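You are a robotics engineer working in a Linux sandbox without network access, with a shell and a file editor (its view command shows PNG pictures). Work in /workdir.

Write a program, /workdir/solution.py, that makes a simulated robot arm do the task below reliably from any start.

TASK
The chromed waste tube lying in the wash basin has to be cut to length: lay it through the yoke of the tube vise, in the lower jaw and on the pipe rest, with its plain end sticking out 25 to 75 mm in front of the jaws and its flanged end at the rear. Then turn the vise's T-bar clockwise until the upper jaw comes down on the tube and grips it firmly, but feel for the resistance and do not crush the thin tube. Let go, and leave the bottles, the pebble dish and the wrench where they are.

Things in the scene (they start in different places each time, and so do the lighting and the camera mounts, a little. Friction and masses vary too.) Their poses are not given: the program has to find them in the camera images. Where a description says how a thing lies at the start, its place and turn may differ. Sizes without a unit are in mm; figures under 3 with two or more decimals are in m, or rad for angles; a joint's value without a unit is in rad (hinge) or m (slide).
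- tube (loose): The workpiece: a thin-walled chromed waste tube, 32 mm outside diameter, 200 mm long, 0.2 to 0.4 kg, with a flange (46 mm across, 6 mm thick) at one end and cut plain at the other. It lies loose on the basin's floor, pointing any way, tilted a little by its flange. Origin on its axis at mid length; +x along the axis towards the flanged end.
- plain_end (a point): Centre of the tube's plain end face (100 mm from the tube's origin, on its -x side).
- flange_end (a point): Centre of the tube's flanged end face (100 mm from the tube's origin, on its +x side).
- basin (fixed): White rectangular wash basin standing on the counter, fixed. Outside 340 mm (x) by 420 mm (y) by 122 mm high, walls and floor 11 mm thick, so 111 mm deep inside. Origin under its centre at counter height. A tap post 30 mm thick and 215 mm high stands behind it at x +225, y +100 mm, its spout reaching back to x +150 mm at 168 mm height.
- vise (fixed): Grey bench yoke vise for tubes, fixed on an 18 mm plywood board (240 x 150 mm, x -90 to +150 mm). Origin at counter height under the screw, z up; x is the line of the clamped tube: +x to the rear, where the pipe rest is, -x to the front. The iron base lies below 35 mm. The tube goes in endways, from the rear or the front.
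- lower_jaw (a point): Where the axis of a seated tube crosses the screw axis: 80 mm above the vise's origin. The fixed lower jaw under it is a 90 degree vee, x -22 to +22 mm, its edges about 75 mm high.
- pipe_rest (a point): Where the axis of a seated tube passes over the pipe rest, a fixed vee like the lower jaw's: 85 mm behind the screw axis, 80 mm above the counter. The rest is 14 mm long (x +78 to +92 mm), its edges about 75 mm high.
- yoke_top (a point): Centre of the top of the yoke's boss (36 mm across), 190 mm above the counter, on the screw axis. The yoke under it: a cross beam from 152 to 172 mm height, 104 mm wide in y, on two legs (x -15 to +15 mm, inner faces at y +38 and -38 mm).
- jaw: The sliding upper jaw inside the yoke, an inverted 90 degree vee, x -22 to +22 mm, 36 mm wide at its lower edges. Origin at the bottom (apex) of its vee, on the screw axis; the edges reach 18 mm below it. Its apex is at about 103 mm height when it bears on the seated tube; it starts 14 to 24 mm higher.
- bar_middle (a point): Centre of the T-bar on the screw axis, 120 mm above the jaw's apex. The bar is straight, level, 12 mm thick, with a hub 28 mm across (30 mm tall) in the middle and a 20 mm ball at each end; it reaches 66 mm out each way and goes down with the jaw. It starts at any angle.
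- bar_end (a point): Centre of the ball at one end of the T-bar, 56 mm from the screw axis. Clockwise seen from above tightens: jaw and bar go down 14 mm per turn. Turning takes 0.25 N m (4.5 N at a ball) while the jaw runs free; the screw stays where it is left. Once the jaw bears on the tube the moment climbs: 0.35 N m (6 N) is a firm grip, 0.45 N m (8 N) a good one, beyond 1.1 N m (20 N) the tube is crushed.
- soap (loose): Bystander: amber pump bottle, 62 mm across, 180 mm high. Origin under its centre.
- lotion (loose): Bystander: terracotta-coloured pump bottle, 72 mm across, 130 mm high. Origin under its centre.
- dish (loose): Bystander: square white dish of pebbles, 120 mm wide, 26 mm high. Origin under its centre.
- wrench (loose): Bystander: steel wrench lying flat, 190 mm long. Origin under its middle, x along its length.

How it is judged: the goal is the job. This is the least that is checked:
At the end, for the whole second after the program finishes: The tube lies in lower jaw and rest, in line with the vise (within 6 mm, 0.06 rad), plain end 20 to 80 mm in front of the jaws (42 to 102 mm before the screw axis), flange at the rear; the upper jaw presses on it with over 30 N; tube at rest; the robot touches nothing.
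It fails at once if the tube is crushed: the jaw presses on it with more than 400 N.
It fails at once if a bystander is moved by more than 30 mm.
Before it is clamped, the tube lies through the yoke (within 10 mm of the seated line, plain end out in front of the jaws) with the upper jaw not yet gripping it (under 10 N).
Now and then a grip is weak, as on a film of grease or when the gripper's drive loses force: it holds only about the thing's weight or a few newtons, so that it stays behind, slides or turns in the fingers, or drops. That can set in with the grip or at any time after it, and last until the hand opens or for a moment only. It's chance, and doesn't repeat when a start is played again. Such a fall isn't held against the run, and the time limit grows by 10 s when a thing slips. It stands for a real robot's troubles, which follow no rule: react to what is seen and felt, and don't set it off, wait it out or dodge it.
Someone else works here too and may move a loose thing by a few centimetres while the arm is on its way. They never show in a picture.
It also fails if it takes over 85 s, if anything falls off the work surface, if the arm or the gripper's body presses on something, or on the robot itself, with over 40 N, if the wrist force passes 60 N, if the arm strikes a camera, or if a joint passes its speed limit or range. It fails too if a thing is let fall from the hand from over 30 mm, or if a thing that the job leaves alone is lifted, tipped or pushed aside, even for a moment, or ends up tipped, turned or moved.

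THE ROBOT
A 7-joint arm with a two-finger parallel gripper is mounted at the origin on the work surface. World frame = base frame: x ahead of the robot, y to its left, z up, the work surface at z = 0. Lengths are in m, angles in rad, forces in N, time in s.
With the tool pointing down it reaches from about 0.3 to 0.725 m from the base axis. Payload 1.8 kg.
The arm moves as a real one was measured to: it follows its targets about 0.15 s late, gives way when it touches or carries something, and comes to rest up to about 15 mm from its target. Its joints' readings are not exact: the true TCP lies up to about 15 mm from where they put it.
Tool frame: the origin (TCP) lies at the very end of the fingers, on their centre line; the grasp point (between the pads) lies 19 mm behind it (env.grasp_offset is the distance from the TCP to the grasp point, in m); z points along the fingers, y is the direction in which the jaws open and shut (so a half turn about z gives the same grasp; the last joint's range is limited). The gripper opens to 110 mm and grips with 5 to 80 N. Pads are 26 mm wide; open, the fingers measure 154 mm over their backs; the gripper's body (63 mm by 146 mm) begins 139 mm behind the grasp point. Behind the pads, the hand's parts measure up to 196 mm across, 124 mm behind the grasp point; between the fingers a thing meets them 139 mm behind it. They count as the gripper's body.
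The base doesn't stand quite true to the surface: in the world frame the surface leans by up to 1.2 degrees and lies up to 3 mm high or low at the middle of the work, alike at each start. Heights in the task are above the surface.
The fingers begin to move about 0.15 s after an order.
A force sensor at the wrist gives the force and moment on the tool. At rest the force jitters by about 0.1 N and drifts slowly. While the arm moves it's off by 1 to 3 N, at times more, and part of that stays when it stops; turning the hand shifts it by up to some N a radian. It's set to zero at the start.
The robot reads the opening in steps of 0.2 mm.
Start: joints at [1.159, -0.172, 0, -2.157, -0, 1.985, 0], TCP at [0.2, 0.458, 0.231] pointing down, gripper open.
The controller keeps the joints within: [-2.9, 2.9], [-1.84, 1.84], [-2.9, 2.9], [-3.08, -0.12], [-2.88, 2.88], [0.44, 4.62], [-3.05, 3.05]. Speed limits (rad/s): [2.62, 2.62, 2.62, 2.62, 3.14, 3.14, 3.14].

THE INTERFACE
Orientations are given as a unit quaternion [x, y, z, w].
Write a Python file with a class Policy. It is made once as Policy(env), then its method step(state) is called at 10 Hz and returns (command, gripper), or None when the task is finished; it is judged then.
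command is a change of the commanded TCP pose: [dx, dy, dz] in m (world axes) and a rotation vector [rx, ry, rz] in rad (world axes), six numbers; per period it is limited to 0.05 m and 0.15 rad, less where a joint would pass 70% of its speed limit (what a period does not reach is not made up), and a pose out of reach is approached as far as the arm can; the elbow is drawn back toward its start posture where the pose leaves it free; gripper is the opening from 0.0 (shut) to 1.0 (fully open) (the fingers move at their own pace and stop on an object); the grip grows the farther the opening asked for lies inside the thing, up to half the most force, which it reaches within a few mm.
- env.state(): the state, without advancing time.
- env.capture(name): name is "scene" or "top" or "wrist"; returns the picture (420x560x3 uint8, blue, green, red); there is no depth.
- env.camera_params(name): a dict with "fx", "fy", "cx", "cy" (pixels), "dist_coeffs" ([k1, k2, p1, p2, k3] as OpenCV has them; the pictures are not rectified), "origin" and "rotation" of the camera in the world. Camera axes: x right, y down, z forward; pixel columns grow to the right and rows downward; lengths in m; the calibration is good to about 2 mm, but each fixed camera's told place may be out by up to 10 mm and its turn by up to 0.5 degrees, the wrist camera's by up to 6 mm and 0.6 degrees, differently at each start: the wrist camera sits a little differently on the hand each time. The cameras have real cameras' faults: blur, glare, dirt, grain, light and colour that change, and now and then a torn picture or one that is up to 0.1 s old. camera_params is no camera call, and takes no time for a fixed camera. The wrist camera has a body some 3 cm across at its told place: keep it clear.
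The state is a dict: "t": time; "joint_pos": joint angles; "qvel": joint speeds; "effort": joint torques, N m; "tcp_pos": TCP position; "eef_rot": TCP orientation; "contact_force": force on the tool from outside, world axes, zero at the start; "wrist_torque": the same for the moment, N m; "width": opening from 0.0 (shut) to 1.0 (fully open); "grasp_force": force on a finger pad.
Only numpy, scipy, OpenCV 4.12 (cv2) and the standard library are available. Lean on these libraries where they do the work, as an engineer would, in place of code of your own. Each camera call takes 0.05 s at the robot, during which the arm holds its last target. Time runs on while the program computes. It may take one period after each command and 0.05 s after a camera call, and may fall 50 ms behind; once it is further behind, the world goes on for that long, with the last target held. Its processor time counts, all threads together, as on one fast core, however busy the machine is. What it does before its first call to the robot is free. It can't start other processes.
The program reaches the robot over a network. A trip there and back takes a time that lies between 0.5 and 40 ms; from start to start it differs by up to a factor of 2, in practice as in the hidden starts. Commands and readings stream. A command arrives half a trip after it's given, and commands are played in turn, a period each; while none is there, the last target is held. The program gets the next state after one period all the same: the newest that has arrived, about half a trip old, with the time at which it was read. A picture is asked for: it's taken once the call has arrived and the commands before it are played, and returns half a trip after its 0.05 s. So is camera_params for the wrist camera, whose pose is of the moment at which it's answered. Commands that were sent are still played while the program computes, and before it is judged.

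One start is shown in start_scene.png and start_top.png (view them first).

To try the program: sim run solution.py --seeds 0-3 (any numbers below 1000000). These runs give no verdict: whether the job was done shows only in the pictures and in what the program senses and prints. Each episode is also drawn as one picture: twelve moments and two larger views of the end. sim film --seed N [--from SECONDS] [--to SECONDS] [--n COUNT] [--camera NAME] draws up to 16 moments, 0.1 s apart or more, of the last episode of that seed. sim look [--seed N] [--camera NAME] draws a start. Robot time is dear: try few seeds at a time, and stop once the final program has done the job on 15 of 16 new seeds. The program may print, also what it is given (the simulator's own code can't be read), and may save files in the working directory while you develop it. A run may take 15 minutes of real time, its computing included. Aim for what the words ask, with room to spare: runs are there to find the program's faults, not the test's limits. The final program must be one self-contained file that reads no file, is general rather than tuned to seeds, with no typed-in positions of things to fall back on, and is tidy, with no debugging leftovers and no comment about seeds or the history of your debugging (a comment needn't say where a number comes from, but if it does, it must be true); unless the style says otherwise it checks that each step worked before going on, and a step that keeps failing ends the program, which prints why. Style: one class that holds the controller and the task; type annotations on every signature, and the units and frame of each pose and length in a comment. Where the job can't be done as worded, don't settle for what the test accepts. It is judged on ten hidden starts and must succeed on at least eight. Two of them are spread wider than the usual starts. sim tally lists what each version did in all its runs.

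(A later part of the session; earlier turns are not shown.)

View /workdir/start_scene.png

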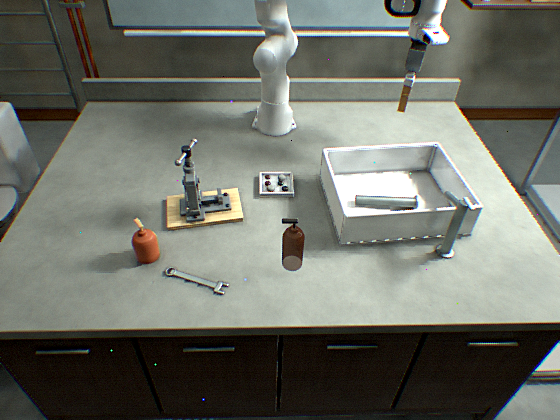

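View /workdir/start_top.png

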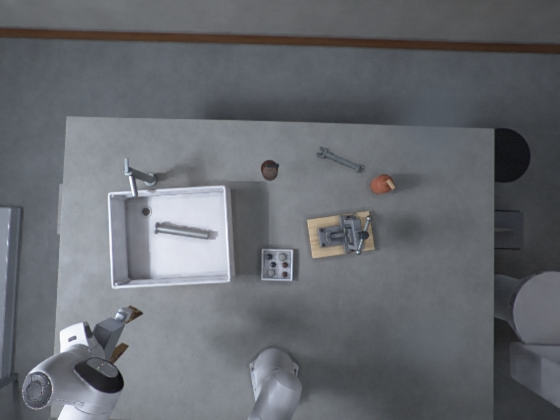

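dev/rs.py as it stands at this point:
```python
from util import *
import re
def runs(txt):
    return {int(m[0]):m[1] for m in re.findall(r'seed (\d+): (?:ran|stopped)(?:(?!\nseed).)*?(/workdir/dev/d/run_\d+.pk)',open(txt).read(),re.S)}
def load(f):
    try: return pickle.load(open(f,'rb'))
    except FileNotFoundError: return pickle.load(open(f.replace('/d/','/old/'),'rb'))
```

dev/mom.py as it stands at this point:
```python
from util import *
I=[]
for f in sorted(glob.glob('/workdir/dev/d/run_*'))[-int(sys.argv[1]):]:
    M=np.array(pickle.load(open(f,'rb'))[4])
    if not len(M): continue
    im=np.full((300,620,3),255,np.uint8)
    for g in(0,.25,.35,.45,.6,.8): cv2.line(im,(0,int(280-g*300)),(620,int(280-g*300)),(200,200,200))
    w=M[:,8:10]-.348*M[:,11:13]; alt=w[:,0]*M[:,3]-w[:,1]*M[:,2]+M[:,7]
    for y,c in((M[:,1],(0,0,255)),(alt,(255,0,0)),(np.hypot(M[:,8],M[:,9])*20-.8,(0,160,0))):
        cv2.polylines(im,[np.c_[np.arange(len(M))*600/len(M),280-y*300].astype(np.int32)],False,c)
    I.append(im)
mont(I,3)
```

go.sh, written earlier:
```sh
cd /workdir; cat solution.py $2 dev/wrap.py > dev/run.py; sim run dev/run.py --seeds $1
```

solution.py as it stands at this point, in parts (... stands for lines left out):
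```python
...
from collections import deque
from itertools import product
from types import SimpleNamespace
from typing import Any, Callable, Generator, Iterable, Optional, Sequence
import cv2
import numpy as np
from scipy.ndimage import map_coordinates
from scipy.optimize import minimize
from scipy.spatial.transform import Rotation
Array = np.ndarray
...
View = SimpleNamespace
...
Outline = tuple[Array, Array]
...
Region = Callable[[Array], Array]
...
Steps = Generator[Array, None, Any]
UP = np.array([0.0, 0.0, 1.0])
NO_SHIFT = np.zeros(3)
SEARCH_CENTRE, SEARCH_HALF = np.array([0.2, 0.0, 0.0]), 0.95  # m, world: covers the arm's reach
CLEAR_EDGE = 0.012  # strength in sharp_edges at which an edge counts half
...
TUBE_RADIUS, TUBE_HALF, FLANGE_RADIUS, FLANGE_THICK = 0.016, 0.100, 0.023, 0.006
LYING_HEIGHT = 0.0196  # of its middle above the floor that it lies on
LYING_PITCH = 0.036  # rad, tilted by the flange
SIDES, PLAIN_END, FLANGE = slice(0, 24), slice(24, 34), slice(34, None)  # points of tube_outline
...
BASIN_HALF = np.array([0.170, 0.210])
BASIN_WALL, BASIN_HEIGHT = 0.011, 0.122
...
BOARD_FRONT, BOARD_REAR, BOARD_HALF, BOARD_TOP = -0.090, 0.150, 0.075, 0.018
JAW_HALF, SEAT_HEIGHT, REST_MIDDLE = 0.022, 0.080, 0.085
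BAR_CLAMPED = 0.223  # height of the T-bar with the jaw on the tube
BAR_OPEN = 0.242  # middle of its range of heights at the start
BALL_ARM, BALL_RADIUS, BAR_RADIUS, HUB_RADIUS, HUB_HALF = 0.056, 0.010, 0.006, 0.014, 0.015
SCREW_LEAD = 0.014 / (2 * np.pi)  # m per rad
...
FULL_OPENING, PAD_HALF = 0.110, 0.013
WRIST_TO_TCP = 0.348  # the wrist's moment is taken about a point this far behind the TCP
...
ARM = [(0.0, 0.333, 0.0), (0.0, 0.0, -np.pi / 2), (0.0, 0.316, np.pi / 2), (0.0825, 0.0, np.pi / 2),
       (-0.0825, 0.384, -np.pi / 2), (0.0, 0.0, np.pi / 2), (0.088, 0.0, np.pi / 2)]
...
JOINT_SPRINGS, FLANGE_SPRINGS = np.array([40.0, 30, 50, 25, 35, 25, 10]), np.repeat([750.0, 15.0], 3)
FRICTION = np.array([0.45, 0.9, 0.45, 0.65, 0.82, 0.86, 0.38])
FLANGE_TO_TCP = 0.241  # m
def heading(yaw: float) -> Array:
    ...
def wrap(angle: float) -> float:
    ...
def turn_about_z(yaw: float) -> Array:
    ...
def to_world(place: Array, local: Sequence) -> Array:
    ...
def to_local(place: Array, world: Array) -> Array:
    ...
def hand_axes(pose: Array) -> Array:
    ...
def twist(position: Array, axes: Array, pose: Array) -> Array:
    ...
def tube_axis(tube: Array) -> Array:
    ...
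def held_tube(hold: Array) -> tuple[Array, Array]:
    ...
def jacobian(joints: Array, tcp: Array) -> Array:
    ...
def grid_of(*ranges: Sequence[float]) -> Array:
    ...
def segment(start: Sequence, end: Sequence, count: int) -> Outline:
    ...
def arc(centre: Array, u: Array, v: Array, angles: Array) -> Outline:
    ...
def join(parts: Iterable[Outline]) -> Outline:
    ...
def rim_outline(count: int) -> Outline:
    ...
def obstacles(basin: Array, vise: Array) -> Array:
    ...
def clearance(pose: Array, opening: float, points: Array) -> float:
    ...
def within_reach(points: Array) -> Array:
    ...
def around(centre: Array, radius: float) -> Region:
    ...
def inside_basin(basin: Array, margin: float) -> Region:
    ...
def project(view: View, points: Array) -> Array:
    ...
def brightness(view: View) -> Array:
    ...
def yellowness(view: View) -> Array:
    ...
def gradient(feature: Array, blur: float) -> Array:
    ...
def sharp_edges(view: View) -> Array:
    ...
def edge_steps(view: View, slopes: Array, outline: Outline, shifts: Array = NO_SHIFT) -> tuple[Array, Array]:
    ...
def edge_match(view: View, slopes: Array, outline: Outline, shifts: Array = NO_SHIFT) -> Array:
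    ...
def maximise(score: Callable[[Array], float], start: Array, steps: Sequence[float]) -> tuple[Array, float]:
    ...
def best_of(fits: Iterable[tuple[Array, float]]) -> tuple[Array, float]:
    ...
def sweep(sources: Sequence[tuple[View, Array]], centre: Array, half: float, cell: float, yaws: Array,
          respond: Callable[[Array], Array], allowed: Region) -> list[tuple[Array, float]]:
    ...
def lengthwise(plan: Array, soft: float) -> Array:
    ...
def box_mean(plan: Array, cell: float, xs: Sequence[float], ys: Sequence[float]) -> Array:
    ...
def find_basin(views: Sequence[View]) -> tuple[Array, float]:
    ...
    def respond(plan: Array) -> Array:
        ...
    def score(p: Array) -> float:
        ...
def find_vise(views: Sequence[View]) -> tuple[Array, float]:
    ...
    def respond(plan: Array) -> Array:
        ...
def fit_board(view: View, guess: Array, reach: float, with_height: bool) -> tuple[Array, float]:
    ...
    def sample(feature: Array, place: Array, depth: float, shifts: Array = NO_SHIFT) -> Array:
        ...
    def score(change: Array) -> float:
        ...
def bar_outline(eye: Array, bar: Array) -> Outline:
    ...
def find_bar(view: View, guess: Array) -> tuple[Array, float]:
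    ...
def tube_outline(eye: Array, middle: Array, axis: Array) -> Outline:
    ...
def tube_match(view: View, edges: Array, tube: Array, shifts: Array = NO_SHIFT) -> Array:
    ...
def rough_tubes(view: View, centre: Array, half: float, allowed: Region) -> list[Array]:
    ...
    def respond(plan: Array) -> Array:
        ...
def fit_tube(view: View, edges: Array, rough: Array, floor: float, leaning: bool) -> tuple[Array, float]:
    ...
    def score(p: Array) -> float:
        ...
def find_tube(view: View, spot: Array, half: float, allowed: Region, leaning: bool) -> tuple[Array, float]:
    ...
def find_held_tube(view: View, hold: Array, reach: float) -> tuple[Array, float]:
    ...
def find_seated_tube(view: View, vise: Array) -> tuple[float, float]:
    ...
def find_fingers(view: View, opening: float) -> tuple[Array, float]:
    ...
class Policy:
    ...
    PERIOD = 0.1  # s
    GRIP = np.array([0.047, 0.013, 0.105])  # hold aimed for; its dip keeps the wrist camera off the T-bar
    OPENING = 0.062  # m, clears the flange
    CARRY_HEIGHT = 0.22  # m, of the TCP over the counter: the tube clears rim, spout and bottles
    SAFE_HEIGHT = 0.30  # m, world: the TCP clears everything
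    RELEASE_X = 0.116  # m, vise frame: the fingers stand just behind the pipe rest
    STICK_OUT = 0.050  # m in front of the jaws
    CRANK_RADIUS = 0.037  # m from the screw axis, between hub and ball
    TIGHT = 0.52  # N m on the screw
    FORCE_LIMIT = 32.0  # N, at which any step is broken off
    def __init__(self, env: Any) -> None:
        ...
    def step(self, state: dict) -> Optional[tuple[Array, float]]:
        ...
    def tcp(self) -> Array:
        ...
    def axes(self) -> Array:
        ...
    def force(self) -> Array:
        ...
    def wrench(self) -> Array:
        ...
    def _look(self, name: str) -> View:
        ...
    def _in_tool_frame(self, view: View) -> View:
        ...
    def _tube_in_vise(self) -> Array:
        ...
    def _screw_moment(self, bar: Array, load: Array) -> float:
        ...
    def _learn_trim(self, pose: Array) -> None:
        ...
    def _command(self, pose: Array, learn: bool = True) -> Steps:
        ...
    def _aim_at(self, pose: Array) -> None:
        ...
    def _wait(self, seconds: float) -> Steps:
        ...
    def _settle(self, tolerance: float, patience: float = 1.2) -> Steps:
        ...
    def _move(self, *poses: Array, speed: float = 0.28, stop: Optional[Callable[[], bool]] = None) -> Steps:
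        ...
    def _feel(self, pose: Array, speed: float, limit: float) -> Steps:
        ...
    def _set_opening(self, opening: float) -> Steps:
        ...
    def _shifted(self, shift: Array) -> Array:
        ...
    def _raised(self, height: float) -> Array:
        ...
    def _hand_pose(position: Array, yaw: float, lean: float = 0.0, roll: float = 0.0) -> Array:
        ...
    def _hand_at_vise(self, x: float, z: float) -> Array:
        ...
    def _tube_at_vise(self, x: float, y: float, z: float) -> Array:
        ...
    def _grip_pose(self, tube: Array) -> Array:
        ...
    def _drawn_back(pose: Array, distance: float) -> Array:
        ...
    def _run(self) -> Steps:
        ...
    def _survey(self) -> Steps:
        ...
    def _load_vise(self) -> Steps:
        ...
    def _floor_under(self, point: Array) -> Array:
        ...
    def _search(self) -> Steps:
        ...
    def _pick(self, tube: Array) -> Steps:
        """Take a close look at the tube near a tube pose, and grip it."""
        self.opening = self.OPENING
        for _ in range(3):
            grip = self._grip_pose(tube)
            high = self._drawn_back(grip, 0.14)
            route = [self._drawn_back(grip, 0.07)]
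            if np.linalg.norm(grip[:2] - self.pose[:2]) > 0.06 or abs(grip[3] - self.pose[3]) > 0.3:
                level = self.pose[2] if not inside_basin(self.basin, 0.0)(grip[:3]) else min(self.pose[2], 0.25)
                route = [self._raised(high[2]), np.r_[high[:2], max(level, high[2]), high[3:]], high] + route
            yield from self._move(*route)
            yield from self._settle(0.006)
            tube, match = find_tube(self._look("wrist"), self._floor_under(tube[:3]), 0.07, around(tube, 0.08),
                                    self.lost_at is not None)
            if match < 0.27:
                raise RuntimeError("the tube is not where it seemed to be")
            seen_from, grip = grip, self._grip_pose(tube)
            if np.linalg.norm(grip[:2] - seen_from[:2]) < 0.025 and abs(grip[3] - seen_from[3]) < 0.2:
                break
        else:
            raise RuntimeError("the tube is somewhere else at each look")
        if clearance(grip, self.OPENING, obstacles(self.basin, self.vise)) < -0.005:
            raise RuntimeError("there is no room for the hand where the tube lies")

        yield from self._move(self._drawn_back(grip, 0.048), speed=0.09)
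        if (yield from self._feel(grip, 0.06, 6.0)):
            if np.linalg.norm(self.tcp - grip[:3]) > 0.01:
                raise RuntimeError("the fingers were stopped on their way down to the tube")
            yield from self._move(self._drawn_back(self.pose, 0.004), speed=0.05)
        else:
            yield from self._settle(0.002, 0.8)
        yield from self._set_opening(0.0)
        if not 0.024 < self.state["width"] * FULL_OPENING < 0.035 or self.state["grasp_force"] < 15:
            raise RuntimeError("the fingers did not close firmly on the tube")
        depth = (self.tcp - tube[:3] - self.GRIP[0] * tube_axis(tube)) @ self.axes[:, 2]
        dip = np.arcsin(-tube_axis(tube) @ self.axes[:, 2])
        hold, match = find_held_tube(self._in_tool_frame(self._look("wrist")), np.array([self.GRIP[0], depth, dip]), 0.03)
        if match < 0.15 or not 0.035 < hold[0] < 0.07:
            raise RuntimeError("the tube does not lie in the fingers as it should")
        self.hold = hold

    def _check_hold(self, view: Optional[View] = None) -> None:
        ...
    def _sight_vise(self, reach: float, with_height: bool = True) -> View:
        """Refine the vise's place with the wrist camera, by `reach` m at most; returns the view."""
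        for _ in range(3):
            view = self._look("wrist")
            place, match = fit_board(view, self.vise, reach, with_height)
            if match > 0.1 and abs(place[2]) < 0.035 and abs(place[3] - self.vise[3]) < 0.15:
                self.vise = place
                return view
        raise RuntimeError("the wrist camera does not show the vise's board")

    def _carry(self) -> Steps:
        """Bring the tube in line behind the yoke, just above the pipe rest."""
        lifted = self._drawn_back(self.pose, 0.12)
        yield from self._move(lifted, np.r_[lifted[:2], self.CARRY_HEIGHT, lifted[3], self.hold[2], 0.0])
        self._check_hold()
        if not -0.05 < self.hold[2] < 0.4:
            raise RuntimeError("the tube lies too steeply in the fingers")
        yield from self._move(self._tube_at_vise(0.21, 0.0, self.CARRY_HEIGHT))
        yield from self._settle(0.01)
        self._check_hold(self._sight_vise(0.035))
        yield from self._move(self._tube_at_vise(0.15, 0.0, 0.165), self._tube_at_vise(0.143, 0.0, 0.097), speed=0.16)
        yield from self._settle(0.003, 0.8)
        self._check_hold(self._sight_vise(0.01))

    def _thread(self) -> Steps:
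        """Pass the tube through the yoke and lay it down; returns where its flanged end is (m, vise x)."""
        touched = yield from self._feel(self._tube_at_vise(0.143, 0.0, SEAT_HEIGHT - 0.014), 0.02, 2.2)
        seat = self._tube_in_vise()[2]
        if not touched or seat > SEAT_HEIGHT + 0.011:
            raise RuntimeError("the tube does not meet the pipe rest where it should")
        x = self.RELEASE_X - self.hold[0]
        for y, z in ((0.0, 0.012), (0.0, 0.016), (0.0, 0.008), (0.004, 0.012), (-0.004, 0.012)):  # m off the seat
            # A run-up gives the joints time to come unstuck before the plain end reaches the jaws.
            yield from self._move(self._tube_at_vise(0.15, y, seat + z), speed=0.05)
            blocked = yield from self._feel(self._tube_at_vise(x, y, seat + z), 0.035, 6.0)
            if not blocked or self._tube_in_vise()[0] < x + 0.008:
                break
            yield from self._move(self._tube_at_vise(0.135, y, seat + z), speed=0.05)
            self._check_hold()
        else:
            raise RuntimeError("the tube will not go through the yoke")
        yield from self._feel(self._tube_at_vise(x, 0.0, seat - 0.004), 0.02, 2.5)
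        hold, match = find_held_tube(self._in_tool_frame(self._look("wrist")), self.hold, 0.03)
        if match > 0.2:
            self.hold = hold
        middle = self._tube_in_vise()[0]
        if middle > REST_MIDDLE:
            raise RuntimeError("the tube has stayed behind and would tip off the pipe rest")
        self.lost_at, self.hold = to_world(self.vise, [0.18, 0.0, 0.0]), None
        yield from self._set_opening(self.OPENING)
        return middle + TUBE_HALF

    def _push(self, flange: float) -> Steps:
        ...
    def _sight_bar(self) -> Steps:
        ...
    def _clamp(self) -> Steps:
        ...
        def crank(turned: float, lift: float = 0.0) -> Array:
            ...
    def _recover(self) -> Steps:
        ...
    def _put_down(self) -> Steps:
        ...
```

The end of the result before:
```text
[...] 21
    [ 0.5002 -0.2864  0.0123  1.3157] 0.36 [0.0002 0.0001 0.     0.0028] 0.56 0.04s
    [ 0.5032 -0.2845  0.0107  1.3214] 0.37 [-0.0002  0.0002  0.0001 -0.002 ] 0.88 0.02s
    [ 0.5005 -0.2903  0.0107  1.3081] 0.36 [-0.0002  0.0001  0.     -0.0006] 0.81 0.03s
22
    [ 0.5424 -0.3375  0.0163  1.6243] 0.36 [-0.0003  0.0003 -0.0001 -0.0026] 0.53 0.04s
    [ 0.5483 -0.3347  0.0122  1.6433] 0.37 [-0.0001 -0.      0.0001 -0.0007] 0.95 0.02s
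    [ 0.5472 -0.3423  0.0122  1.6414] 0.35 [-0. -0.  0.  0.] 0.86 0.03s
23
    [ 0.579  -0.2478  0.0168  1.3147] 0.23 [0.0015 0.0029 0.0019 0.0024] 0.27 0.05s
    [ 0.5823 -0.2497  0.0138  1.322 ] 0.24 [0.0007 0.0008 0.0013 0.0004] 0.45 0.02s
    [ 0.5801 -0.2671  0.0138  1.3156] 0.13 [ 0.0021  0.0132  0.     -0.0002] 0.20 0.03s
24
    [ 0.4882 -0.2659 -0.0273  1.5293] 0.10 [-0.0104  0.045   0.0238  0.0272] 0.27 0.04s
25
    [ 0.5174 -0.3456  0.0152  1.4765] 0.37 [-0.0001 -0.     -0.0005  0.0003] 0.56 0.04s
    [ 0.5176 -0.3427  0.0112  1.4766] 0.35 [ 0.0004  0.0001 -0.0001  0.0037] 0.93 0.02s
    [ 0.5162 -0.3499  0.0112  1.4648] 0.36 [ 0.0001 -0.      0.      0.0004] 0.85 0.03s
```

```bash
cd /workdir; python3 - <<'E'
s=open('solution.py').read()
def rep(a,b):
    global s
    assert a in s,a
    s=s.replace(a,b)
rep("self._tube_at_vise(0.143, 0.0, 0.097)","self._tube_at_vise(0.146, 0.0, 0.1)")
rep("SEAT_HEIGHT - 0.014), 0.02","SEAT_HEIGHT - 0.016), 0.022")
rep('''            raise RuntimeError("there is no room for the hand where the tube lies")
''','''            raise RuntimeError("there is no room for the hand where the tube lies")
        if self.lost_at is None:  # the counter's height as the arm reads it
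            self.vise[2] = tube[2] - LYING_HEIGHT - BASIN_WALL
''')
rep("if match > 0.1 and abs(place[2]) < 0.035 and","if match > 0.12 and abs(place[2] - self.vise[2]) < 0.025 and")
open('solution.py','w').write(s)
E
bash dev/go.sh 23-24 > dev/o2.txt; cat dev/o2.txt | grep -v -e find_held -e "feel False"; bash dev/go.sh 30-41 > dev/o3.txt; grep -v "#" dev/o3.txt | grep -v -e printed -e drawn
```

```text
seed 23: ran (46.89 s, 2.09 s of it while the program computed)
  peaks (forces smoothed over 0.04 s; joint_speed as a share of its limit): {'wrist_N': 16.8, 'joint_speed': 0.51}
  printed:
       # 0.000 find_basin [ 0.5011  0.3003  0.     -0.0887] 0.693
       # 0.000 fit_board [ 0.5781 -0.2563  0.      1.3489] 0.339
       # 0.000 fit_board [ 0.5767 -0.2458  0.      1.3476] 0.545
       # 0.000 find_vise [ 0.5767 -0.2458  0.      1.3476] 0.525
       # 0.783 find_fingers [-0.0008  0.0009 -0.0046] 0.204
       # 2.842 find_tube [ 0.5201  0.2936  0.0417 -1.0528  0.036 ] 0.414
       # 6.108 find_tube [ 0.5201  0.2983  0.0389 -1.051   0.036 ] 0.521
       # 13.042 fit_board [ 0.5803 -0.2432  0.0201  1.3159] 0.359
       # 14.950 fit_board [ 0.5824 -0.2475  0.0154  1.316 ] 0.469
       # 16.650 feel True err [-0.0008  0.002   0.0102] [-5.  -0.6 -1.3] [0.1447 0.0011 0.0742]
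       # 20.550 feel True err [ 0.001  -0.0008  0.0035] [-6.3 -1.2  4.3] [ 0.0665 -0.0014  0.0738]
       # 27.058 fit_board [ 0.582  -0.2548  0.0154  1.3168] 0.209
       # 27.058 find_seated_tube 0.045 0.371
    27.1 s: the tube lies in the vise, 45 mm out
       # 27.192 find_bar [ 0.5827 -0.2518  0.2551  1.0449] 0.508
       # 27.192 find_bar [ 0.5827 -0.2518  0.2551  1.0448] 0.508
       # 45.100 find_bar [ 0.584  -0.2528  0.2337  2.8785] 0.519
       # 45.100 find_bar [ 0.589  -0.2541  0.2566  2.8573] 0.308
    45.1 s: clamped with 0.64 N m, T-bar at 218 mm
       # /workdir/dev/d/run_1799215824323.pk
seed 24: ran (43.16 s, 2.17 s of it while the program computed)
  peaks (forces smoothed over 0.04 s; joint_speed as a share of its limit): {'wrist_N': 17.98, 'joint_speed': 0.47}
  printed:
       # 0.000 find_basin [ 0.5632  0.3001  0.     -0.1838] 0.645
       # 0.000 fit_board [ 0.4732 -0.2109  0.      1.589 ] 0.338
       # 0.000 fit_board [ 0.4791 -0.2237  0.      1.5614] 0.525
       # 0.000 find_vise [ 0.4791 -0.2237  0.      1.5614] 0.591
       # 0.825 find_fingers [ 0.006  -0.0048  0.0022] 0.224
       # 3.475 find_tube [ 0.5844  0.3268  0.0418 -0.7815  0.036 ] 0.474
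       # 6.942 find_tube [ 0.5827  0.3287  0.0398 -0.7795  0.036 ] 0.580
       # 13.867 fit_board [ 0.4825 -0.2176  0.0218  1.5511] 0.264
       # 15.583 fit_board [ 0.4837 -0.2181  0.0165  1.552 ] 0.312
       # 17.383 feel True err [-0.0011  0.0006  0.0086] [ 0.3  1.  -0.6] [0.1436 0.0011 0.0727]
       # 21.083 feel True err [0.0003 0.0004 0.0052] [0.8 0.8 0.8] [ 0.0684 -0.0003  0.0738]
       # 27.283 fit_board [ 0.4847 -0.2268  0.0165  1.5447] 0.142
       # 27.283 find_seated_tube 0.045 0.375
    27.3 s: the tube lies in the vise, 45 mm out
       # 27.417 find_bar [ 0.4834 -0.2259  0.249   0.4432] 0.486
       # 27.417 find_bar [ 0.4834 -0.2258  0.2495  0.4435] 0.486
       # 41.350 find_bar [ 0.4835 -0.2255  0.234   3.106 ] 0.455
       # 41.350 find_bar [ 0.4838 -0.2241  0.2323  3.0579] 0.359
    41.4 s: clamped with 0.53 N m, T-bar at 218 mm
       # /workdir/dev/d/run_1799215823391.pk
seed 23 drawn, picture: /workdir/pics/film_52_23.png
seed 24 drawn, picture: /workdir/pics/film_52_24.png
2 run
seed 30: ran (66.4 s, 3.22 s of it while the program computed)
  peaks (forces smoothed over 0.04 s; joint_speed as a share of its limit): {'wrist_N': 33.95, 'joint_speed': 0.45}
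    10.4 s: the tube has slipped out of the fingers
    38.5 s: the tube lies in the vise, 49 mm out
    53.8 s: the hand met 33 N
    64.6 s: clamped with 0.52 N m, T-bar at 220 mm
seed 31: ran (41.78 s, 2.45 s of it while the program computed)
  peaks (forces smoothed over 0.04 s; joint_speed as a share of its limit): {'wrist_N': 17.31, 'joint_speed': 0.43}
    24.6 s: the tube lies in the vise, 49 mm out
    40.0 s: clamped with 0.54 N m, T-bar at 223 mm
seed 32: ran (43.15 s, 2.12 s of it while the program computed)
  peaks (forces smoothed over 0.04 s; joint_speed as a share of its limit): {'wrist_N': 14.24, 'joint_speed': 0.47}
    27.8 s: the tube lies in the vise, 47 mm out
    41.3 s: clamped with 0.60 N m, T-bar at 223 mm
seed 33: ran (40.85 s, 2.15 s of it while the program computed)
  peaks (forces smoothed over 0.04 s; joint_speed as a share of its limit): {'wrist_N': 17.07, 'joint_speed': 0.34}
    23.5 s: the tube lies in the vise, 47 mm out
    39.0 s: clamped with 0.57 N m, T-bar at 222 mm
seed 34: ran (43.11 s, 2.49 s of it while the program computed)
  peaks (forces smoothed over 0.04 s; joint_speed as a share of its limit): {'wrist_N': 19.47, 'joint_speed': 0.46}
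    26.7 s: the tube lies in the vise, 50 mm out
    41.3 s: clamped with 0.61 N m, T-bar at 220 mm
seed 35: ran (41.65 s, 2.24 s of it while the program computed)
  peaks (forces smoothed over 0.04 s; joint_speed as a share of its limit): {'wrist_N': 17.05, 'joint_speed': 0.42}
    25.3 s: the tube lies in the vise, 49 mm out
    39.8 s: clamped with 0.54 N m, T-bar at 216 mm
seed 36: ran (43.29 s, 2.19 s of it while the program computed)
  peaks (forces smoothed over 0.04 s; joint_speed as a share of its limit): {'wrist_N': 19.52, 'joint_speed': 0.49}
    26.9 s: the tube lies in the vise, 46 mm out
    41.5 s: clamped with 0.60 N m, T-bar at 223 mm
seed 37: ran (41.73 s, 2.02 s of it while the program computed)
  peaks (forces smoothed over 0.04 s; joint_speed as a share of its limit): {'wrist_N': 16.24, 'joint_speed': 0.46}
    24.9 s: the tube lies in the vise, 48 mm out
    40.0 s: clamped with 0.53 N m, T-bar at 221 mm
seed 38: ran (40.03 s, 2.51 s of it while the program computed)
  peaks (forces smoothed over 0.04 s; joint_speed as a share of its limit): {'wrist_N': 15.48, 'joint_speed': 0.34}
    23.6 s: the tube lies in the vise, 47 mm out
    38.2 s: clamped with 0.58 N m, T-bar at 220 mm
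seed 39: ran (41.77 s, 2.04 s of it while the program computed)
  peaks (forces smoothed over 0.04 s; joint_speed as a share of its limit): {'wrist_N': 13.76, 'joint_speed': 0.45}
    25.4 s: the tube lies in the vise, 49 mm out
    40.0 s: clamped with 0.58 N m, T-bar at 222 mm
seed 40: ran (38.35 s, 2.05 s of it while the program computed)
  peaks (forces smoothed over 0.04 s; joint_speed as a share of its limit): {'wrist_N': 17.82, 'joint_speed': 0.37}
    23.5 s: the tube lies in the vise, 46 mm out
    36.6 s: clamped with 0.55 N m, T-bar at 221 mm
seed 41: ran (42.22 s, 2.42 s of it while the program computed)
  peaks (forces smoothed over 0.04 s; joint_speed as a share of its limit): {'wrist_N': 17.62, 'joint_speed': 0.47}
    25.6 s: the tube lies in the vise, 47 mm out
    40.4 s: clamped with 0.56 N m, T-bar at 222 mm
12 run
```

```bash
cd /workdir; awk "/^seed 30:/{p=1;print;next} /^seed/{p=0} p" dev/o3.txt | head -70; cat > dev/t8.py <<'E'
from rs import *
from solution import *
Rn=runs('/workdir/dev/o3.txt')
L,V,T,C,M=load(Rn[30])
for m in M:
    if 50<m[0]<54.5: print('%.1f M=%.2f'%m[:2],np.array(m[2:5]).round(1),'r=%.4f ang=%.2f z=%.4f'%(np.hypot(*m[8:10]),np.arctan2(m[9],m[8]),m[10]))
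for st,p,tr,o in L:
    if 8.5<st['t']<11 : print('%.1f'%st['t'],st['tcp_pos'],st['contact_force'].round(1),st['wrist_torque'].round(2),'%.4f %.1f'%(st['width']*.11,st['grasp_force']))
for s,f in Rn.items():
    M=np.array(load(f)[4]);r=np.hypot(M[:,8],M[:,9]);print(s,'r %.4f..%.4f'%(r.min(),r.max()),'end r %.4f'%r[-1],'F',np.linalg.norm(M[-1,2:5]).round(1),'free max %.2f'%M[:-12,1].max(), 'max %.2f'%M[:,1].max())
E
python3 dev/t8.py; python3 dev/mom.py 12; sim film --seed 30 --from 8.8 --to 13 --n 12
```

View /workdir/m.png

```text
seed 30: ran (66.4 s, 3.22 s of it while the program computed)
  peaks (forces smoothed over 0.04 s; joint_speed as a share of its limit): {'wrist_N': 33.95, 'joint_speed': 0.45}
  printed:
       # 0.000 find_basin [ 0.4977  0.2949  0.     -0.171 ] 0.580
       # 0.000 fit_board [ 0.5643 -0.3001  0.      1.6272] 0.363
       # 0.000 fit_board [ 0.5734 -0.2937  0.      1.6186] 0.514
       # 0.000 find_vise [ 0.5734 -0.2937  0.      1.6186] 0.548
       # 0.817 find_fingers [-0.0017 -0.0005  0.0024] 0.266
       # 3.175 find_tube [0.5138 0.3111 0.0385 0.7063 0.036 ] 0.443
       # 7.442 find_tube [0.5102 0.3127 0.0374 0.7095 0.036 ] 0.490
       # 9.008 feel False err [ 0.0016 -0.002   0.0022] [ 0.9 -1.4 -1.3] 
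       # 9.867 find_held_tube [0.048  0.0125 0.1025] 0.295
    10.4 s: the tube has slipped out of the fingers
       # 14.417 find_tube [0.5135 0.3073 0.0371 0.7392 0.0027] 0.441
       # 16.358 find_tube [0.5126 0.3112 0.037  0.7433 0.0222] 0.490
       # 18.067 feel False err [ 0.0009 -0.0001  0.0024] [ 0.8 -1.8 -0.3] 
       # 18.725 find_held_tube [0.0485 0.0123 0.1021] 0.295
       # 19.875 find_held_tube [0.0475 0.0123 0.1021] 0.496
       # 22.533 fit_board [ 0.5758 -0.3031  0.0161  1.6029] 0.605
       # 22.533 find_held_tube [0.0465 0.0123 0.1021] 0.300
       # 24.333 fit_board [ 0.5764 -0.3     0.0125  1.6021] 0.878
       # 24.333 find_held_tube [0.047  0.0123 0.1021] 0.404
       # 26.033 feel True err [0.0005 0.0001 0.0094] [ 0.4 -0.9 -0.5] [ 0.1431 -0.0002  0.0735]
       # 27.733 feel True err [-0.0048  0.0535  0.0009] [ 0.1  6.  -2.2] [0.121  0.0031 0.0861]
       # 28.192 find_held_tube [0.047  0.0123 0.1021] 0.403
       # 31.192 feel False err [ 0.0002  0.003  -0.    ] [ 1.6 -1.2 -3.2] [ 0.0705 -0.0003  0.0894]
       # 32.292 feel True err [0.0003 0.0003 0.005 ] [ 0.3 -0.5  1.3] [ 0.0677 -0.0004  0.0744]
       # 32.350 find_held_tube [0.0475 0.0123 0.1021] 0.284
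       # 33.850 feel False err [ 0.0001 -0.0065 -0.0001] [ 0.9 -0.2 -0.3] 
       # 35.750 feel False err [ 0.0003  0.0033 -0.0001] [ 1.  -0.1  0.8] 
       # 38.500 fit_board [ 0.5768 -0.3087  0.0125  1.598 ] 0.689
       # 38.500 find_seated_tube 0.049 0.405
    38.5 s: the tube lies in the vise, 49 mm out
       # 38.650 find_bar [ 0.5751 -0.3021  0.2423  0.6583] 0.425
       # 38.650 find_bar [ 0.5742 -0.3016  0.2478  0.6366] 0.409
       # 40.908 feel False err [ 0.0008 -0.      0.0033] [ 1.6 -0.5 -0.8] 
    53.8 s: the hand met 33 N
       # 56.258 find_bar [ 0.5765 -0.3021  0.2336  0.0108] 0.439
       # 56.258 find_bar [ 0.5766 -0.302   0.2201  0.0708] 0.363
       # 58.925 feel False err [-0.0031  0.0016  0.004 ] [ 0.9 -1.4 -1.3] 
       # 64.583 find_bar [ 0.5751 -0.3022  0.2328  3.1349] 0.385
       # 64.583 find_bar [ 0.5753 -0.3028  0.2307  0.0054] 0.380
    64.6 s: clamped with 0.52 N m, T-bar at 220 mm
       # /workdir/dev/d/run_1799215893012.pk
50.0 M=0.34 [-14.6 -10.6  -7. ] r=0.0389 ang=1.64 z=-0.0296
50.1 M=0.34 [-15.1  -9.9  -7. ] r=0.0388 ang=1.59 z=-0.0295
50.2 M=0.32 [-14.   -8.4  -7.9] r=0.0385 ang=1.46 z=-0.0266
50.3 M=0.33 [-15.   -8.1  -4.9] r=0.0387 ang=1.42 z=-0.0261
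50.4 M=0.33 [-15.1  -6.5  -4.9] r=0.0386 ang=1.41 z=-0.0260
50.5 M=0.34 [-15.7  -5.1  -4.8] r=0.0384 ang=1.39 z=-0.0261
50.6 M=0.38 [-16.9  -4.4  -3.1] r=0.0382 ang=1.37 z=-0.0261
50.7 M=0.30 [-16.1  -1.7  -7.2] r=0.0379 ang=1.34 z=-0.0273
50.8 M=0.27 [-13.4   1.6  -9.1] r=0.0376 ang=1.29 z=-0.0274
50.9 M=0.36 [-14.    2.4  -2.1] r=0.0376 ang=1.21 z=-0.0272
51.0 M=0.32 [-13.7   3.2  -4.5] r=0.0375 ang=1.13 z=-0.0269
51.1 M=0.32 [-13.2   5.   -4.3] r=0.0374 ang=1.08 z=-0.0270
51.2 M=0.32 [-11.5   7.   -4.2] r=0.0368 ang=0.97 z=-0.0264
51.3 M=0.29 [-10.7   7.8  -4.5] r=0.0364 ang=0.84 z=-0.0264
51.4 M=0.27 [-12.3  10.7  -2.4] r=0.0363 ang=0.82 z=-0.0283
51.5 M=0.28 [-12.4  12.   -5.5] r=0.0362 ang=0.82 z=-0.0282
51.6 M=0.29 [-12.4  14.1  -5.6] r=0.0359 ang=0.79 z=-0.0282
51.7 M=0.28 [-12.   15.7  -5.7] r=0.0355 ang=0.75 z=-0.0282
51.8 M=0.27 [-12.   17.   -5.9] r=0.0351 ang=0.70 z=-0.0283
51.9 M=0.28 [-11.5  17.9  -6. ] r=0.0347 ang=0.63 z=-0.0284
52.0 M=0.27 [-10.7  17.7  -6.7] r=0.0346 ang=0.58 z=-0.0285
52.1 M=0.27 [-10.3  18.8  -6.6] r=0.0342 ang=0.53 z=-0.0285
52.2 M=0.50 [-10.8  17.9  -7.7] r=0.0339 ang=0.47 z=-0.0277
52.3 M=0.44 [-9.4 20.8 -4.4] r=0.0338 ang=0.38 z=-0.0283
52.4 M=0.46 [-9.5 21.5 -5.9] r=0.0337 ang=0.36 z=-0.0283
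52.5 M=0.48 [-8.9 22.5 -6.2] r=0.0334 ang=0.34 z=-0.0283
52.6 M=0.48 [-8.2 24.1 -6.4] r=0.0332 ang=0.33 z=-0.0283
52.7 M=0.50 [-7.8 24.7 -6.3] r=0.0331 ang=0.32 z=-0.0283
52.8 M=0.50 [-7.  25.7 -6.4] r=0.0329 ang=0.31 z=-0.0282
52.9 M=0.51 [-6.6 26.3 -6.7] r=0.0328 ang=0.31 z=-0.0282
53.0 M=0.52 [-5.8 27.2 -6.9] r=0.0327 ang=0.30 z=-0.0281
53.1 M=0.51 [-5.4 27.8 -7.2] r=0.0326 ang=0.30 z=-0.0281
53.2 M=0.51 [-4.5 27.9 -9.7] r=0.0325 ang=0.29 z=-0.0280
53.3 M=0.51 [-3.6 28.7 -7.4] r=0.0323 ang=0.29 z=-0.0285
53.4 M=0.52 [-2.6 29.2 -7.7] r=0.0321 ang=0.28 z=-0.0285
53.5 M=0.50 [-0.6 29.9 -8.7] r=0.0319 ang=0.28 z=-0.0283
53.6 M=0.48 [ 1.3 30.3 -9.9] r=0.0317 ang=0.28 z=-0.0282
53.7 M=0.46 [ 3.  30.8 -9.9] r=0.0315 ang=0.28 z=-0.0280
8.5 [0.5468 0.3435 0.0582] [ 0.3 -1.1  0.1] [ 0.09 -0.22 -0.02] 0.0620 0.0
8.6 [0.5467 0.3428 0.0515] [ 0.6 -0.3  0.1] [ 0.11 -0.22 -0.01] 0.0620 0.0
8.7 [0.5467 0.3422 0.0449] [ 1.3 -1.7  0.4] [ 0.11 -0.23 -0.01] 0.0620 0.0
8.8 [0.5467 0.3417 0.0387] [ 0.4 -2.   0.5] [ 0.11 -0.21 -0.02] 0.0620 0.0
8.9 [0.5468 0.3411 0.033 ] [ 1.7 -1.6 -1.2] [ 0.12 -0.21 -0.02] 0.0620 0.0
9.0 [0.5468 0.3407 0.0283] [ 0.9 -1.4 -1.3] [ 0.1  -0.21 -0.02] 0.0620 0.0
9.1 [0.547  0.3409 0.0265] [ 0.6 -1.5 -0.6] [ 0.11 -0.23 -0.02] 0.0620 0.0
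9.2 [0.5472 0.3415 0.0265] [ 0.7 -1.6  0. ] [ 0.11 -0.23 -0.02] 0.0620 0.0
9.3 [0.5471 0.342  0.0265] [ 0.3 -1.3 -0.1] [ 0.09 -0.21 -0.03] 0.0620 0.0
9.4 [0.5469 0.3424 0.0265] [ 0.3 -1.2 -0.2] [ 0.09 -0.22 -0.02] 0.0620 0.0
9.5 [0.5467 0.3428 0.0265] [ 0.5 -1.6  0. ] [ 0.1  -0.23 -0.03] 0.0620 0.0
9.6 [0.5466 0.343  0.0265] [ 0.6 -1.5  0.1] [ 0.11 -0.23 -0.03] 0.0530 0.0
9.7 [0.5464 0.3433 0.0265] [ 1.1 -2.   0.2] [-0.11 -0.39  0.04] 0.0290 39.7
9.8 [0.5464 0.3433 0.0265] [ 0.7 -1.7  0.1] [ 0.07 -0.26 -0.02] 0.0290 39.7
10.0 [0.5464 0.3434 0.0265] [ 0.7 -1.4  0. ] [ 0.08 -0.27 -0.04] 0.0292 15.4
10.1 [0.5465 0.3434 0.0267] [ 0.2 -1.6 -1.5] [ 0.08 -0.2  -0.05] 0.0292 15.2
10.2 [0.5469 0.344  0.0295] [ 0.  -2.6 -2.5] [ 0.03 -0.23 -0.02] 0.0292 15.2
10.3 [0.5479 0.346  0.0411] [-0.6 -1.3  2.2] [-0.18  0.03 -0.01] 0.0270 15.0
10.4 [0.5521 0.3494 0.0687] [ 0.8 -0.8  0.1] [ 0.13 -0.31 -0.03] 0.0050 0.0
10.5 [0.5529 0.3506 0.0998] [-0.9 -2.7  6.2] [ 0.02 -0.23 -0.01] 0.0005 0.0
10.6 [0.5511 0.3499 0.1062] [ 0.9 -2.2  7.2] [ 0.09 -0.23 -0.02] 0.0005 0.0
10.7 [0.5443 0.3439 0.0829] [-2.6 -3.  -1.2] [ 0.01 -0.15 -0.03] 0.0005 0.0
10.8 [0.5437 0.3421 0.0636] [ 0.9 -3.2 -5.5] [ 0.13 -0.33 -0.02] 0.0005 0.0
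10.9 [0.5452 0.3427 0.0596] [-0.5 -1.4 -1.4] [ 0.07 -0.18 -0.01] 0.0094 0.0
11.0 [0.549  0.3454 0.0637] [ 0.7 -1.  -0.5] [ 0.13 -0.27 -0.02] 0.0456 0.0
30 r 0.0295..0.0443 end r 0.0366 F 18.1 free max 0.52 max 0.52
31 r 0.0339..0.0512 end r 0.0387 F 17.5 free max 0.32 max 0.54
32 r 0.0380..0.0496 end r 0.0392 F 14.3 free max 0.30 max 0.60
33 r 0.0329..0.0510 end r 0.0358 F 16.8 free max 0.33 max 0.60
34 r 0.0318..0.0505 end r 0.0408 F 18.3 free max 0.33 max 0.61
35 r 0.0339..0.0509 end r 0.0368 F 17.5 free max 0.34 max 0.55
36 r 0.0358..0.0494 end r 0.0414 F 19.3 free max 0.40 max 0.60
37 r 0.0343..0.0507 end r 0.0362 F 15.9 free max 0.32 max 0.53
38 r 0.0339..0.0496 end r 0.0404 F 15.6 free max 0.34 max 0.58
39 r 0.0338..0.0508 end r 0.0404 F 13.6 free max 0.31 max 0.58
40 r 0.0350..0.0500 end r 0.0412 F 17.9 free max 0.30 max 0.55
41 r 0.0336..0.0505 end r 0.0379 F 17.4 free max 0.31 max 0.56
picture: /workdir/pics/part_0_30.png
```

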